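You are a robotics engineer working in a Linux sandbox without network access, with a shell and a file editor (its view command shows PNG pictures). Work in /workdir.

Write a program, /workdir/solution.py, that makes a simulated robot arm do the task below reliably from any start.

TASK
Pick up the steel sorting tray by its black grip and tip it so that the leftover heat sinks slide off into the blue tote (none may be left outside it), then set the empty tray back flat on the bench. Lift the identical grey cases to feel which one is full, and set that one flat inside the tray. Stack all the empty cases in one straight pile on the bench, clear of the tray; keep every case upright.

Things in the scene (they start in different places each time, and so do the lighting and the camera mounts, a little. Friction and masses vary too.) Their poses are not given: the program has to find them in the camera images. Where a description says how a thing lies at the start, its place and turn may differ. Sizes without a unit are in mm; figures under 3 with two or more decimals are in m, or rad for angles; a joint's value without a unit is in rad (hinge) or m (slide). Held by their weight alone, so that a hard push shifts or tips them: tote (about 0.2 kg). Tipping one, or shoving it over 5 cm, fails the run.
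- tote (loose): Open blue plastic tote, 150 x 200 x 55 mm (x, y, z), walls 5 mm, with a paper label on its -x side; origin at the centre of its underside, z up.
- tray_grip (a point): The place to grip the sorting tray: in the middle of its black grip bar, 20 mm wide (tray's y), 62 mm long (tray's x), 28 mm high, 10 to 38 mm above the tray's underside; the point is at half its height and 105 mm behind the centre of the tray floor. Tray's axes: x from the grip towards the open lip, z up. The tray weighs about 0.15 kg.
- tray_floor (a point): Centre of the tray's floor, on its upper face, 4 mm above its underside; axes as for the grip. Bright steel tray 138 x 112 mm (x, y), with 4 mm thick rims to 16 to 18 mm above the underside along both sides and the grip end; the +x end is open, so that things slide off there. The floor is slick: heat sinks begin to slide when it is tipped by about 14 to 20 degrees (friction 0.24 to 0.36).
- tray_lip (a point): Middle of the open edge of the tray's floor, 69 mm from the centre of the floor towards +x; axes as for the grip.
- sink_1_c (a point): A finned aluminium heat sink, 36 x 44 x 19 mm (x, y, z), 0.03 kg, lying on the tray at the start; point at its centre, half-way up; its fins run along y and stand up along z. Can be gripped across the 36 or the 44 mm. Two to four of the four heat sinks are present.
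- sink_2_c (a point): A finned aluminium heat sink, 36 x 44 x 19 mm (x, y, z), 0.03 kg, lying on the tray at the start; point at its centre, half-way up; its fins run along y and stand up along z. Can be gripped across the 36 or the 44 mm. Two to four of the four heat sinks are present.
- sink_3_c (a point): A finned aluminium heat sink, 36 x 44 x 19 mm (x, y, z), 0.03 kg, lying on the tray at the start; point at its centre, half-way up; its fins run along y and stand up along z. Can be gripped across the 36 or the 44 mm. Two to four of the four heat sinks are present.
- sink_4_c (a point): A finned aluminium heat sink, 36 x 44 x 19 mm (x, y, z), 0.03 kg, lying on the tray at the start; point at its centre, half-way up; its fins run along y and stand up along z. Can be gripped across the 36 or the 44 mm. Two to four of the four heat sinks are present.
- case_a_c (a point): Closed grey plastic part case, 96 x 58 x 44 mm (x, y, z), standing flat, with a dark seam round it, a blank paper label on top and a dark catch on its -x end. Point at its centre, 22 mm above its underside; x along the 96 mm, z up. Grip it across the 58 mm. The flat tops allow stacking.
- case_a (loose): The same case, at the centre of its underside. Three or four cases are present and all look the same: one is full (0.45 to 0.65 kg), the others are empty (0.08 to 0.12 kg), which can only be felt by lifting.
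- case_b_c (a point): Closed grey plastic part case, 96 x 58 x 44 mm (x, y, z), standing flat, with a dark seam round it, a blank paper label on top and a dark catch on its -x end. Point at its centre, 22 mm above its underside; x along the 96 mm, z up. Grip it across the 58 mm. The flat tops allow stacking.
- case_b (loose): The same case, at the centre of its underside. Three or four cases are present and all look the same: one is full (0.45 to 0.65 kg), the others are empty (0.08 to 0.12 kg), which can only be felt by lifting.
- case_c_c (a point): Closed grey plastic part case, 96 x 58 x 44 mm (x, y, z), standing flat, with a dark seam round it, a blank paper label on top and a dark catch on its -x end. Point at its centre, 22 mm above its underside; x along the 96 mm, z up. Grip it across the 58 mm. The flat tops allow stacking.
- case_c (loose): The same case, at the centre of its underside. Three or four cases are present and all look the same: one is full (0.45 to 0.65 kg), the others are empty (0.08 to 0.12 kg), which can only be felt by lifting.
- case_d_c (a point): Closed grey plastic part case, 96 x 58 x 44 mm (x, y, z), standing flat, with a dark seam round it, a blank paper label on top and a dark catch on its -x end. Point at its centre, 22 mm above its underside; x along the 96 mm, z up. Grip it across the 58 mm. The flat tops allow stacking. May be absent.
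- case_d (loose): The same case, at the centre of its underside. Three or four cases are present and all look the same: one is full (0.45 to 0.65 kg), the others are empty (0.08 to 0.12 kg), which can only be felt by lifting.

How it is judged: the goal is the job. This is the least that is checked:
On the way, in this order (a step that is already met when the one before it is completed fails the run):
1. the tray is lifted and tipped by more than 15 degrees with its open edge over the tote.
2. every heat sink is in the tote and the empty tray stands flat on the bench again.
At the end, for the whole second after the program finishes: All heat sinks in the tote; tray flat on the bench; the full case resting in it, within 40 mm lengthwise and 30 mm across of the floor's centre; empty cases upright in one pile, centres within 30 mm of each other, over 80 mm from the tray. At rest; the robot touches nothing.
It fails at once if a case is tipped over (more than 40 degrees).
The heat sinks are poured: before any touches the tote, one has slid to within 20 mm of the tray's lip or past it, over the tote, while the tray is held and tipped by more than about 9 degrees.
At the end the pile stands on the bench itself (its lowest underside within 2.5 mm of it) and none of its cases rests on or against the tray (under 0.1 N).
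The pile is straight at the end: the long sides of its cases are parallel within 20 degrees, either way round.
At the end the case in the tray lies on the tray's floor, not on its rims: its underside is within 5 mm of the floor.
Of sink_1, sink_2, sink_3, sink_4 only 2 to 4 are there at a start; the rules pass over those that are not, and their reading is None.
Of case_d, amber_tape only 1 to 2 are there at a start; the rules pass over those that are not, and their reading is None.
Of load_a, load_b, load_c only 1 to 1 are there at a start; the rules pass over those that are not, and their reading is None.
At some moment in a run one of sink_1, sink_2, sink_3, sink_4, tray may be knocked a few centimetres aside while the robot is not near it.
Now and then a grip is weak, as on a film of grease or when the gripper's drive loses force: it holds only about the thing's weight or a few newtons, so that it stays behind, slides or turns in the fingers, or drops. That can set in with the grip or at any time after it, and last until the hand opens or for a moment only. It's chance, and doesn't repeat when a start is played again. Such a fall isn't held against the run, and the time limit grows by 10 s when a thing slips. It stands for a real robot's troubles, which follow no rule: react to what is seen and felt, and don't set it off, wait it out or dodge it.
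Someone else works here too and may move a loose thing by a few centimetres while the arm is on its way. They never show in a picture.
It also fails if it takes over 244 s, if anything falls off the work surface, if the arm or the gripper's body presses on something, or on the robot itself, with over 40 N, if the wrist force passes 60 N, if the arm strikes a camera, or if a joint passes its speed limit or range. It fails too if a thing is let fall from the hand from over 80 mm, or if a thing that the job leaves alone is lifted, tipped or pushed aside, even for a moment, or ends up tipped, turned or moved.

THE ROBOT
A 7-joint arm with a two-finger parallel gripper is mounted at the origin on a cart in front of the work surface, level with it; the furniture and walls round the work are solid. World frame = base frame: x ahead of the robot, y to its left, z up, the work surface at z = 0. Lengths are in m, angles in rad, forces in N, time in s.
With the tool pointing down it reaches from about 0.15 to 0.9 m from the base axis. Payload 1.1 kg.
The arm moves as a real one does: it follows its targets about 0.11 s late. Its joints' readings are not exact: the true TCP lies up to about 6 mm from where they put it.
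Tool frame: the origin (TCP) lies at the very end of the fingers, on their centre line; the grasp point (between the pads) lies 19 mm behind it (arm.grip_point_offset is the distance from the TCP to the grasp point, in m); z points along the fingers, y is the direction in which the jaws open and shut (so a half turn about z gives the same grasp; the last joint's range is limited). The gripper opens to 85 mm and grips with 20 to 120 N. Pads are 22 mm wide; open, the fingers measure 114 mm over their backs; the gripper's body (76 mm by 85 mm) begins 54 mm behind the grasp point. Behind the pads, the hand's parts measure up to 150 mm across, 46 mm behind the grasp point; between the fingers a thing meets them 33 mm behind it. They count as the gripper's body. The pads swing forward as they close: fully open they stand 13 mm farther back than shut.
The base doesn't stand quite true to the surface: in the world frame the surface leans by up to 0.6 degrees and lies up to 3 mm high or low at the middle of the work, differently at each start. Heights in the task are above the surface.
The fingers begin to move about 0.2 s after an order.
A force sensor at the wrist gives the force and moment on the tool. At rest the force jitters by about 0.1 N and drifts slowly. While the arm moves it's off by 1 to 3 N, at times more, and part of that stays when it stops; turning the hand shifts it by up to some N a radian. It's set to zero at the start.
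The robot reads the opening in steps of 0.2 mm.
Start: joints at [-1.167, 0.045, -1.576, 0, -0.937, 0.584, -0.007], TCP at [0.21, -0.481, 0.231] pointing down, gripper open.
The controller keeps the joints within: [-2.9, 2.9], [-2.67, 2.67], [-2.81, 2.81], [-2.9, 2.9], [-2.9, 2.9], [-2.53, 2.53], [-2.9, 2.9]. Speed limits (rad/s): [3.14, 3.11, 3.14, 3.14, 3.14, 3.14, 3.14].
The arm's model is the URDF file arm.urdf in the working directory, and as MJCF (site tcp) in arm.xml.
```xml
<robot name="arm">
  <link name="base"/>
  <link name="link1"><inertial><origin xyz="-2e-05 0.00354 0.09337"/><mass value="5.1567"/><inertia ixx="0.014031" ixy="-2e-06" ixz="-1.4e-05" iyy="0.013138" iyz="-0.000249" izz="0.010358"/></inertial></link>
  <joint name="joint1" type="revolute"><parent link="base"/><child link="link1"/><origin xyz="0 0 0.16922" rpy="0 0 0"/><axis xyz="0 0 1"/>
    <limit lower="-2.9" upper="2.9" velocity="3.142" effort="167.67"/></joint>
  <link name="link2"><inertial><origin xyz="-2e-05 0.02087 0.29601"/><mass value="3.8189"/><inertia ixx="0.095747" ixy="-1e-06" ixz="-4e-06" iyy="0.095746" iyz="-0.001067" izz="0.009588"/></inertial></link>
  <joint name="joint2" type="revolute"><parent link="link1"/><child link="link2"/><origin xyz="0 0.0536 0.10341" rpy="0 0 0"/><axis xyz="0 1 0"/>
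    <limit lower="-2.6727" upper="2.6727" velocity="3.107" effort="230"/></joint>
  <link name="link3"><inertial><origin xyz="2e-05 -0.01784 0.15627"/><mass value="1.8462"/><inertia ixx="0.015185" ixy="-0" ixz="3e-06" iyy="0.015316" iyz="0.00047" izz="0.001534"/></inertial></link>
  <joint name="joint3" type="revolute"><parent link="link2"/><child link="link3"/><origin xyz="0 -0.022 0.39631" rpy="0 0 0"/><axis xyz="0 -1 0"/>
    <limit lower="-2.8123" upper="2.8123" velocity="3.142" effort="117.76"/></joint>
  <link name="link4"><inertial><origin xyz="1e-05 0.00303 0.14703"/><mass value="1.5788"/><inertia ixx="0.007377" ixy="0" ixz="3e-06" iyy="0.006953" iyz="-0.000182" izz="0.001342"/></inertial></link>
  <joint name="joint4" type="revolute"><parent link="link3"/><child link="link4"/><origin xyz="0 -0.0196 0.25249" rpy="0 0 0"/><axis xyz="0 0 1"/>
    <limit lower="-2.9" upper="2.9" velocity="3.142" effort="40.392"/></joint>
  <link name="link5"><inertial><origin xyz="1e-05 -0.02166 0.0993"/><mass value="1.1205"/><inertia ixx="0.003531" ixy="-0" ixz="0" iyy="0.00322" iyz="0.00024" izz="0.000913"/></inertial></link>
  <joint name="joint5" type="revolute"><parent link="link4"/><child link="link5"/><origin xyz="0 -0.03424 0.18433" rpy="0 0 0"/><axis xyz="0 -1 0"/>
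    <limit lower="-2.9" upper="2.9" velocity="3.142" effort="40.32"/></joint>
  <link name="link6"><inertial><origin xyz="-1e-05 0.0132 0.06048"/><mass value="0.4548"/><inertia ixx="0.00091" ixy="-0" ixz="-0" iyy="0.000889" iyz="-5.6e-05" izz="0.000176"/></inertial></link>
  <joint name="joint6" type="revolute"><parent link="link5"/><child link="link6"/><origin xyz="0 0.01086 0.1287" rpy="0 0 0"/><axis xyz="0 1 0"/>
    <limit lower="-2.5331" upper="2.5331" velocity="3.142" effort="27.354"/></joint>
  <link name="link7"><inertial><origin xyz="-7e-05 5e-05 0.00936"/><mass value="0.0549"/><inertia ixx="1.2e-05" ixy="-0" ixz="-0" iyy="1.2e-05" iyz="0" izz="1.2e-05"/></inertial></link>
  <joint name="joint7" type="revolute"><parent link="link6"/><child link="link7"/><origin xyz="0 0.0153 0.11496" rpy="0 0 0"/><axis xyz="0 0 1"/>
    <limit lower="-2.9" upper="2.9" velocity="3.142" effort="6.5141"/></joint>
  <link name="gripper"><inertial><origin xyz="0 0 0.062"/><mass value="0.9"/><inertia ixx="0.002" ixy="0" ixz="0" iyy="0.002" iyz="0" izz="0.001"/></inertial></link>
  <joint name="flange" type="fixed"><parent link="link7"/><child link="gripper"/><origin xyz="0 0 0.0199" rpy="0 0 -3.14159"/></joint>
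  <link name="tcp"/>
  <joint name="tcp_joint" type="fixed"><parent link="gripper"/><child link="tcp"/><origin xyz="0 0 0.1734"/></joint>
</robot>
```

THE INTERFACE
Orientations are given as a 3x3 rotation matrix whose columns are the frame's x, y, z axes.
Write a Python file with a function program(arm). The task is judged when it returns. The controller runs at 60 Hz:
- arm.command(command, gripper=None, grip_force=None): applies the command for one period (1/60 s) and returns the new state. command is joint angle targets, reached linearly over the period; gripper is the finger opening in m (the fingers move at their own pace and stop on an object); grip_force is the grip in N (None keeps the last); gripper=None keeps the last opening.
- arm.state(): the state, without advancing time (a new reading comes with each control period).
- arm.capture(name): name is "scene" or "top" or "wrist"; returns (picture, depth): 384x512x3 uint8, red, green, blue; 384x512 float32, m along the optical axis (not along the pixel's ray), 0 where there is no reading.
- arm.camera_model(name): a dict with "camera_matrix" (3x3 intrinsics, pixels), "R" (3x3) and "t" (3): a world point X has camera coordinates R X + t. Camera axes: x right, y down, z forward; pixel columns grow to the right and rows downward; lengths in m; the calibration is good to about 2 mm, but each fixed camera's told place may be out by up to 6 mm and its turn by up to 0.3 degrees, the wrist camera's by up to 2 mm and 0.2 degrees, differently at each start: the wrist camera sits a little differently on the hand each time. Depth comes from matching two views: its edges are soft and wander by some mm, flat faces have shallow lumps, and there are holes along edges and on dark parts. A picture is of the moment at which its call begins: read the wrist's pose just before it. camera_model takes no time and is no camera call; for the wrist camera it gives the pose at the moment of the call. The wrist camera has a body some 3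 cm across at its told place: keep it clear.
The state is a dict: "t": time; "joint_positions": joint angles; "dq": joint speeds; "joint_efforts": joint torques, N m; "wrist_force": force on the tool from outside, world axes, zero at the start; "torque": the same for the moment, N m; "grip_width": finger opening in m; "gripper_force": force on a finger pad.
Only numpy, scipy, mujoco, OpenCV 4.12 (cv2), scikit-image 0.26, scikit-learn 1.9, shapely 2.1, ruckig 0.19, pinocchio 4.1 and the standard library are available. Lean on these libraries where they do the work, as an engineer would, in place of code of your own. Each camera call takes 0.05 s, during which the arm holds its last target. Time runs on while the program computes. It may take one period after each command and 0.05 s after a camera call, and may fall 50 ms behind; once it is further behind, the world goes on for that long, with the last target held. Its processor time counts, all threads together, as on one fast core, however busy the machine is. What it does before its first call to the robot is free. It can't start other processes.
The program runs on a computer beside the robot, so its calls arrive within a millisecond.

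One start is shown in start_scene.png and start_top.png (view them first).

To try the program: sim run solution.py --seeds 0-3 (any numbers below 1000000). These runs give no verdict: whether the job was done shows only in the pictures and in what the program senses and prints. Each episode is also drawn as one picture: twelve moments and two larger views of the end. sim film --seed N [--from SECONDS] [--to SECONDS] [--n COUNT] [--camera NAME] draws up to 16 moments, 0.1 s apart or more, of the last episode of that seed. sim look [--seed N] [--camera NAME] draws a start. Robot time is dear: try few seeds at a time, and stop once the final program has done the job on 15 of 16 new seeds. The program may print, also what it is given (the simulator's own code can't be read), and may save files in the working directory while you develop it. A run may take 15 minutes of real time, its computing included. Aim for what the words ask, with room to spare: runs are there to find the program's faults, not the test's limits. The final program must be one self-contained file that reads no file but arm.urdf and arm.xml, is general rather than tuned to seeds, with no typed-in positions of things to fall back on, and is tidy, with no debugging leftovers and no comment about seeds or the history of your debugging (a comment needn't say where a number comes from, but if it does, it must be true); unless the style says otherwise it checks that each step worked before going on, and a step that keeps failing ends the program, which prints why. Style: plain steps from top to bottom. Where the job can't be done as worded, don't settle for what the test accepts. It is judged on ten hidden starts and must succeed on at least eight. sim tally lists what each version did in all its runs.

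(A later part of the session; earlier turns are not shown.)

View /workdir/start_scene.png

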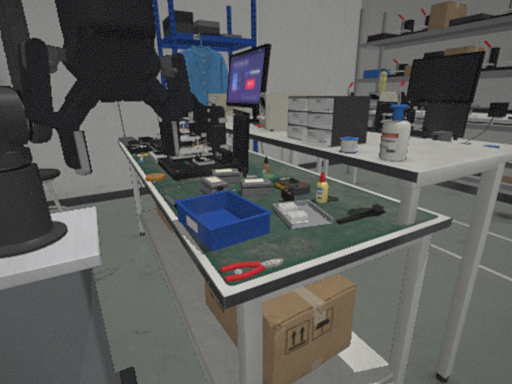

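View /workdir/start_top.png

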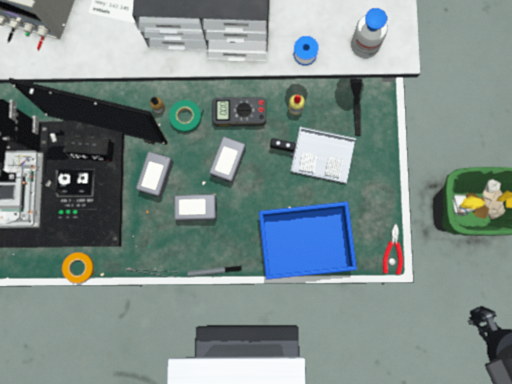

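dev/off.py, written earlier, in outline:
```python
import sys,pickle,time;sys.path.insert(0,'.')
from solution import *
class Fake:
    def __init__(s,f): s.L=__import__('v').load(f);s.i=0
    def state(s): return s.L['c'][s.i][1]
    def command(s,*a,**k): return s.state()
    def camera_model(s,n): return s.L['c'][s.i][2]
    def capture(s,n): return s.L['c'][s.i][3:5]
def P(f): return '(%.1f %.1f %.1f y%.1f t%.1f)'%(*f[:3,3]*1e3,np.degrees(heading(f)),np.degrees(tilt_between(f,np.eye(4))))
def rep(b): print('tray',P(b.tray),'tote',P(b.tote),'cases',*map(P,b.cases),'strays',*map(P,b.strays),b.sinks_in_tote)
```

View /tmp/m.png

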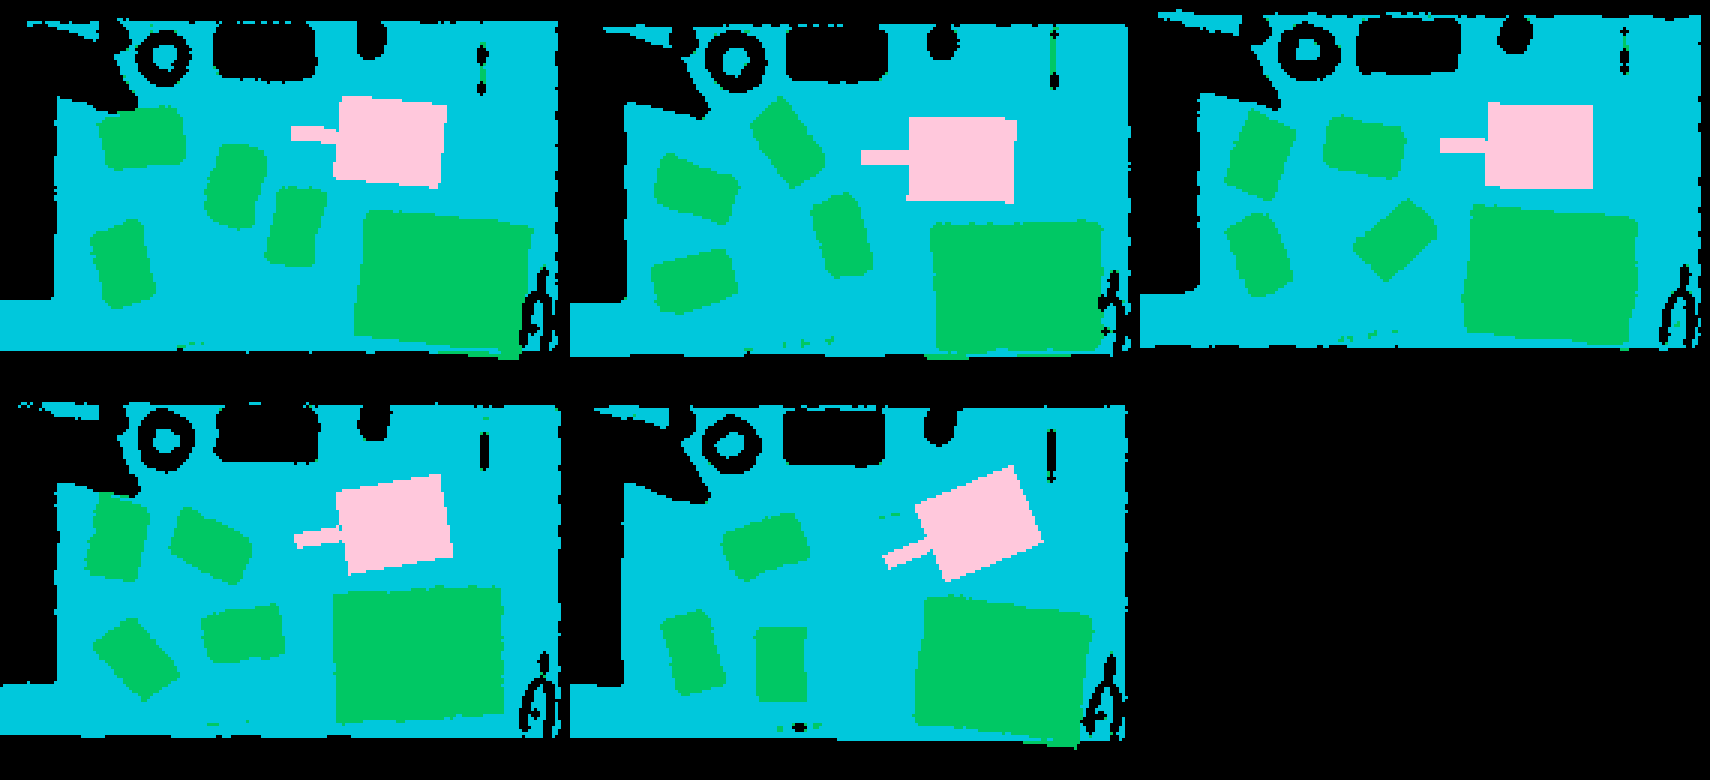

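```bash
cd /workdir; cat > dev/t2.py <<'E'
from off import *
a=Fake(f'dev/log_19940.pkl');r=Robot(a);b=Bench(r);a.i=1;v=r.look();b.align(v);a.i=32;v=r.look();c=measure_case(v,b.cases[0]);print(P(c))
def tab(H):
    for y in np.arange(-.1,.07,.008): print('%4d'%(y*1e3),' '.join('%3d'%(1e3*H[b.cells((c@[x,y,0,1]))]) for x in np.arange(-.12,.08,.008)))
tab(b.heights);h=b.heights.copy();b.heights*=0;b.refresh(v);print();tab(b.heights);b.heights=h;b.refresh(v)
print(choose_case_grip(b,c))
E
python3 dev/t2.py
```

```text
(614.4 151.1 41.6 y96.7 t0.3)
-100  28  27  18   4   0   0   6  13  12   6   2   1  11  18  17   8   0   0  43   0   0   0   0   0   0
 -92  26  26  18   0   0   0   2  13  12   9  10  13  15  15  15   1   0  98 133 143   0   0   0 200   0
 -83  26  24   6   0   0   0   0  12  13  15  15  16  19  12   4   0   0  19 161   0   0 217 221 221 231
 -75  17   4   0   0   0   0   0   8  15  14  16  16  15   4   3   0   0 166   0 210 216 224 240 241 237
 -67   0   0   0   0   0   0   1   0   0   2   2   5   5   3   2   0 186 202 220 228 237 242 200 163 141
 -59   0   0   0   0   0   0   0   1   2   1   0   1   2   4   2   2 214 226 239 240 218 184  90  61   5
 -51   0   0   0   0   0   0   0   0   3   3   0   2   3   4   4   3 239 239 167 133 119  67  16   0   0
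 -43   0   0   0   0   0   1   1   1   2   7   0   8   7  10  11 181 212 164  58  36  27   9   5   0   0
 -35   0   0   0   0   0   0   0   1   3  11  25  19  24  29  29  24  23  31  20   9   0   0   7   2   0
 -27   0   0   0   0   0   0   0   1   3  31  39  38  38  39  39  39  37  33  36  27  31  29  16   2   0
 -19   0   0   0   0   0   0   0   2   1  44  45  43  42  44  42  41  41  41  40  41  40  33  17   1   0
 -11   0   0   0   0   0   0   0   0   5  38  44  44  45  43  42  41  41  41  43  40  41   0   7   2   0
  -3   1   0   0   1   1   0   1   1   1  31  43  43  43  42  41  41  43  40  42  38  39  37  11   1   1
   4   0   1   1   0   0   2   3   4   3  32  45  43  41  41  41  43  42  38  42  40  41  31  11   2   0
  12   2   8   5   5   2   2   3   2  10  37  42  42  42  43  41  42  44  43  41  41  42  26   6   4   4
  20  13  24  12   6   0   0   2   4  10  40  40  39  41  42  41  42  42  42  42  43  42  26   6   2   0
  28  32  40  34   8   0   0   0   1   9  38  36  40  38  41  40  34  35  37  34  39  40  24   8   3   1
  36  40  41  42  20   9   0   0   0   0   1   0   0   0   3   0   0   0   1   0   0   0   1   4   3   2
  44  41  41  40  33  11   3   0   0   0   1   3   1   1   1   0   0   0   0   0   0   0   3   3   2   2
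  52  40  42  43  41  21   6   0   2   0   0   0   0   0   1   0   0   0   0   0   0   0   0   0   3   3
  60  42  42  42  40  31  12   2   0   0   1   0   0   0   1   1   0   0   0   0   0   0   0   1   2   1
  68  41  42  41  43  42  29   7   0   0   0   0   0   0   2   0   0   1   0   0   0   0   0   0   1   2

-100   0   0   0   0   0   0   0   0   0   0   0   0   0   0   0   0   0   0   0   0   0   0   0   0   0
 -92   0   0   0   0   0   0   0   0   0   0   0   0   0   0   0   0   0   0   0   0   0   0   0   0   0
 -83   0   0   0   0   0   0   0   0   0   0   0   0   0   0   0   0   0   0   0   0   0   0   0   0   0
 -75   0   0   0   0   0   0   0   0   0   0   0   0   0   0   0   0   0   0   0   0   0   0   0   0   0
 -67   0   0   0   0   0   0   0   0   0   0   0   0   0   0   0   0   0   0   0   0   0   0   0   0   0
 -59   0   0   0   0   0   0   0   0   0   0   0   0   0   0   0   0   0   0   0   0   0   0 115  39  40
 -51   0   0   0   0   0   0   0   0   0   0   0   0   0   0   0   0   0   0   0 110 115  41  27   1   0
 -43   0   0   0   0   0   0   0   0   0   0   0   0   0   0   0   0   0 116   0   0   0   1   0   0   0
 -35   0   0   0   0   0   0   0   0   0   0   0   0   0   0   0   0   0  47   0   0   0   0   0   0   0
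 -27   0   0   0   0   0   0   0   0   0   0  42  41   0   0  41  41   0   0  41  41   0   0   0   0   0
 -19   0   0   0   0   0   0   0   0   0   0  42  42  42  42  42  42  42  42  42  42  42   0   0   0   0
 -11   0   0   0   0   0   0   0   0   0  41  42  43  42  42  43  42  42  42  42  42  42   1   0   0   0
  -3   0   0   0   0   0   0   0   0   0   0  42  43  42  42  42  43  42  42  42  42  42  41   0   0   0
   4   0   0   0   0   0   0   0   0   0   0  42  42  43  42  43  42  42  42  42  42  42  40   0   0   0
  12   0   0   0   0   0   0   0   0   0   0  42  42  42  43  42  42  42  42  42  42  42   0   0   0   0
  20   0   1   6   0   0   0   0   0   0   0  42  42  42  42  42  42  42  42  42  42  42   0   0   0   1
  28  41  42  41   0   0   0   0   0   0  41   0  41  41  41   0   0  41  42   0  41  42   0   0   0   0
  36  42  42  42  41   0   0   0   0   0   0   0   0   0   0   0   0   0   0   0   0   0   0   0   0   0
  44  42  42  42  41   0   0   0   0   0   0   0   0   0   0   0   0   0   0   0   0   0   0   0   0   0
  52  42  42  42  41   0   0   0   0   0   0   0   0   0   0   0   0   0   0   0   0   0   0   0   0   0
  60  42  42  42  42   0   0   1   0   0   0   0   0   0   0   0   0   0   0   0   0   0   0   0   0   0
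  68  42  42  42  42  42   0   0   0   0   0   0   0   0   0   0   0   0   0   0   0   0   0   0   0   0
(array([[-0.8776, -0.    , -0.4794, -0.0185],
       [ 0.    , -1.    ,  0.    ,  0.    ],
       [-0.4794, -0.    ,  0.8776, -0.0251],
       [ 0.    ,  0.    ,  0.    ,  1.    ]]), 0.08, np.float32(0.012))
```

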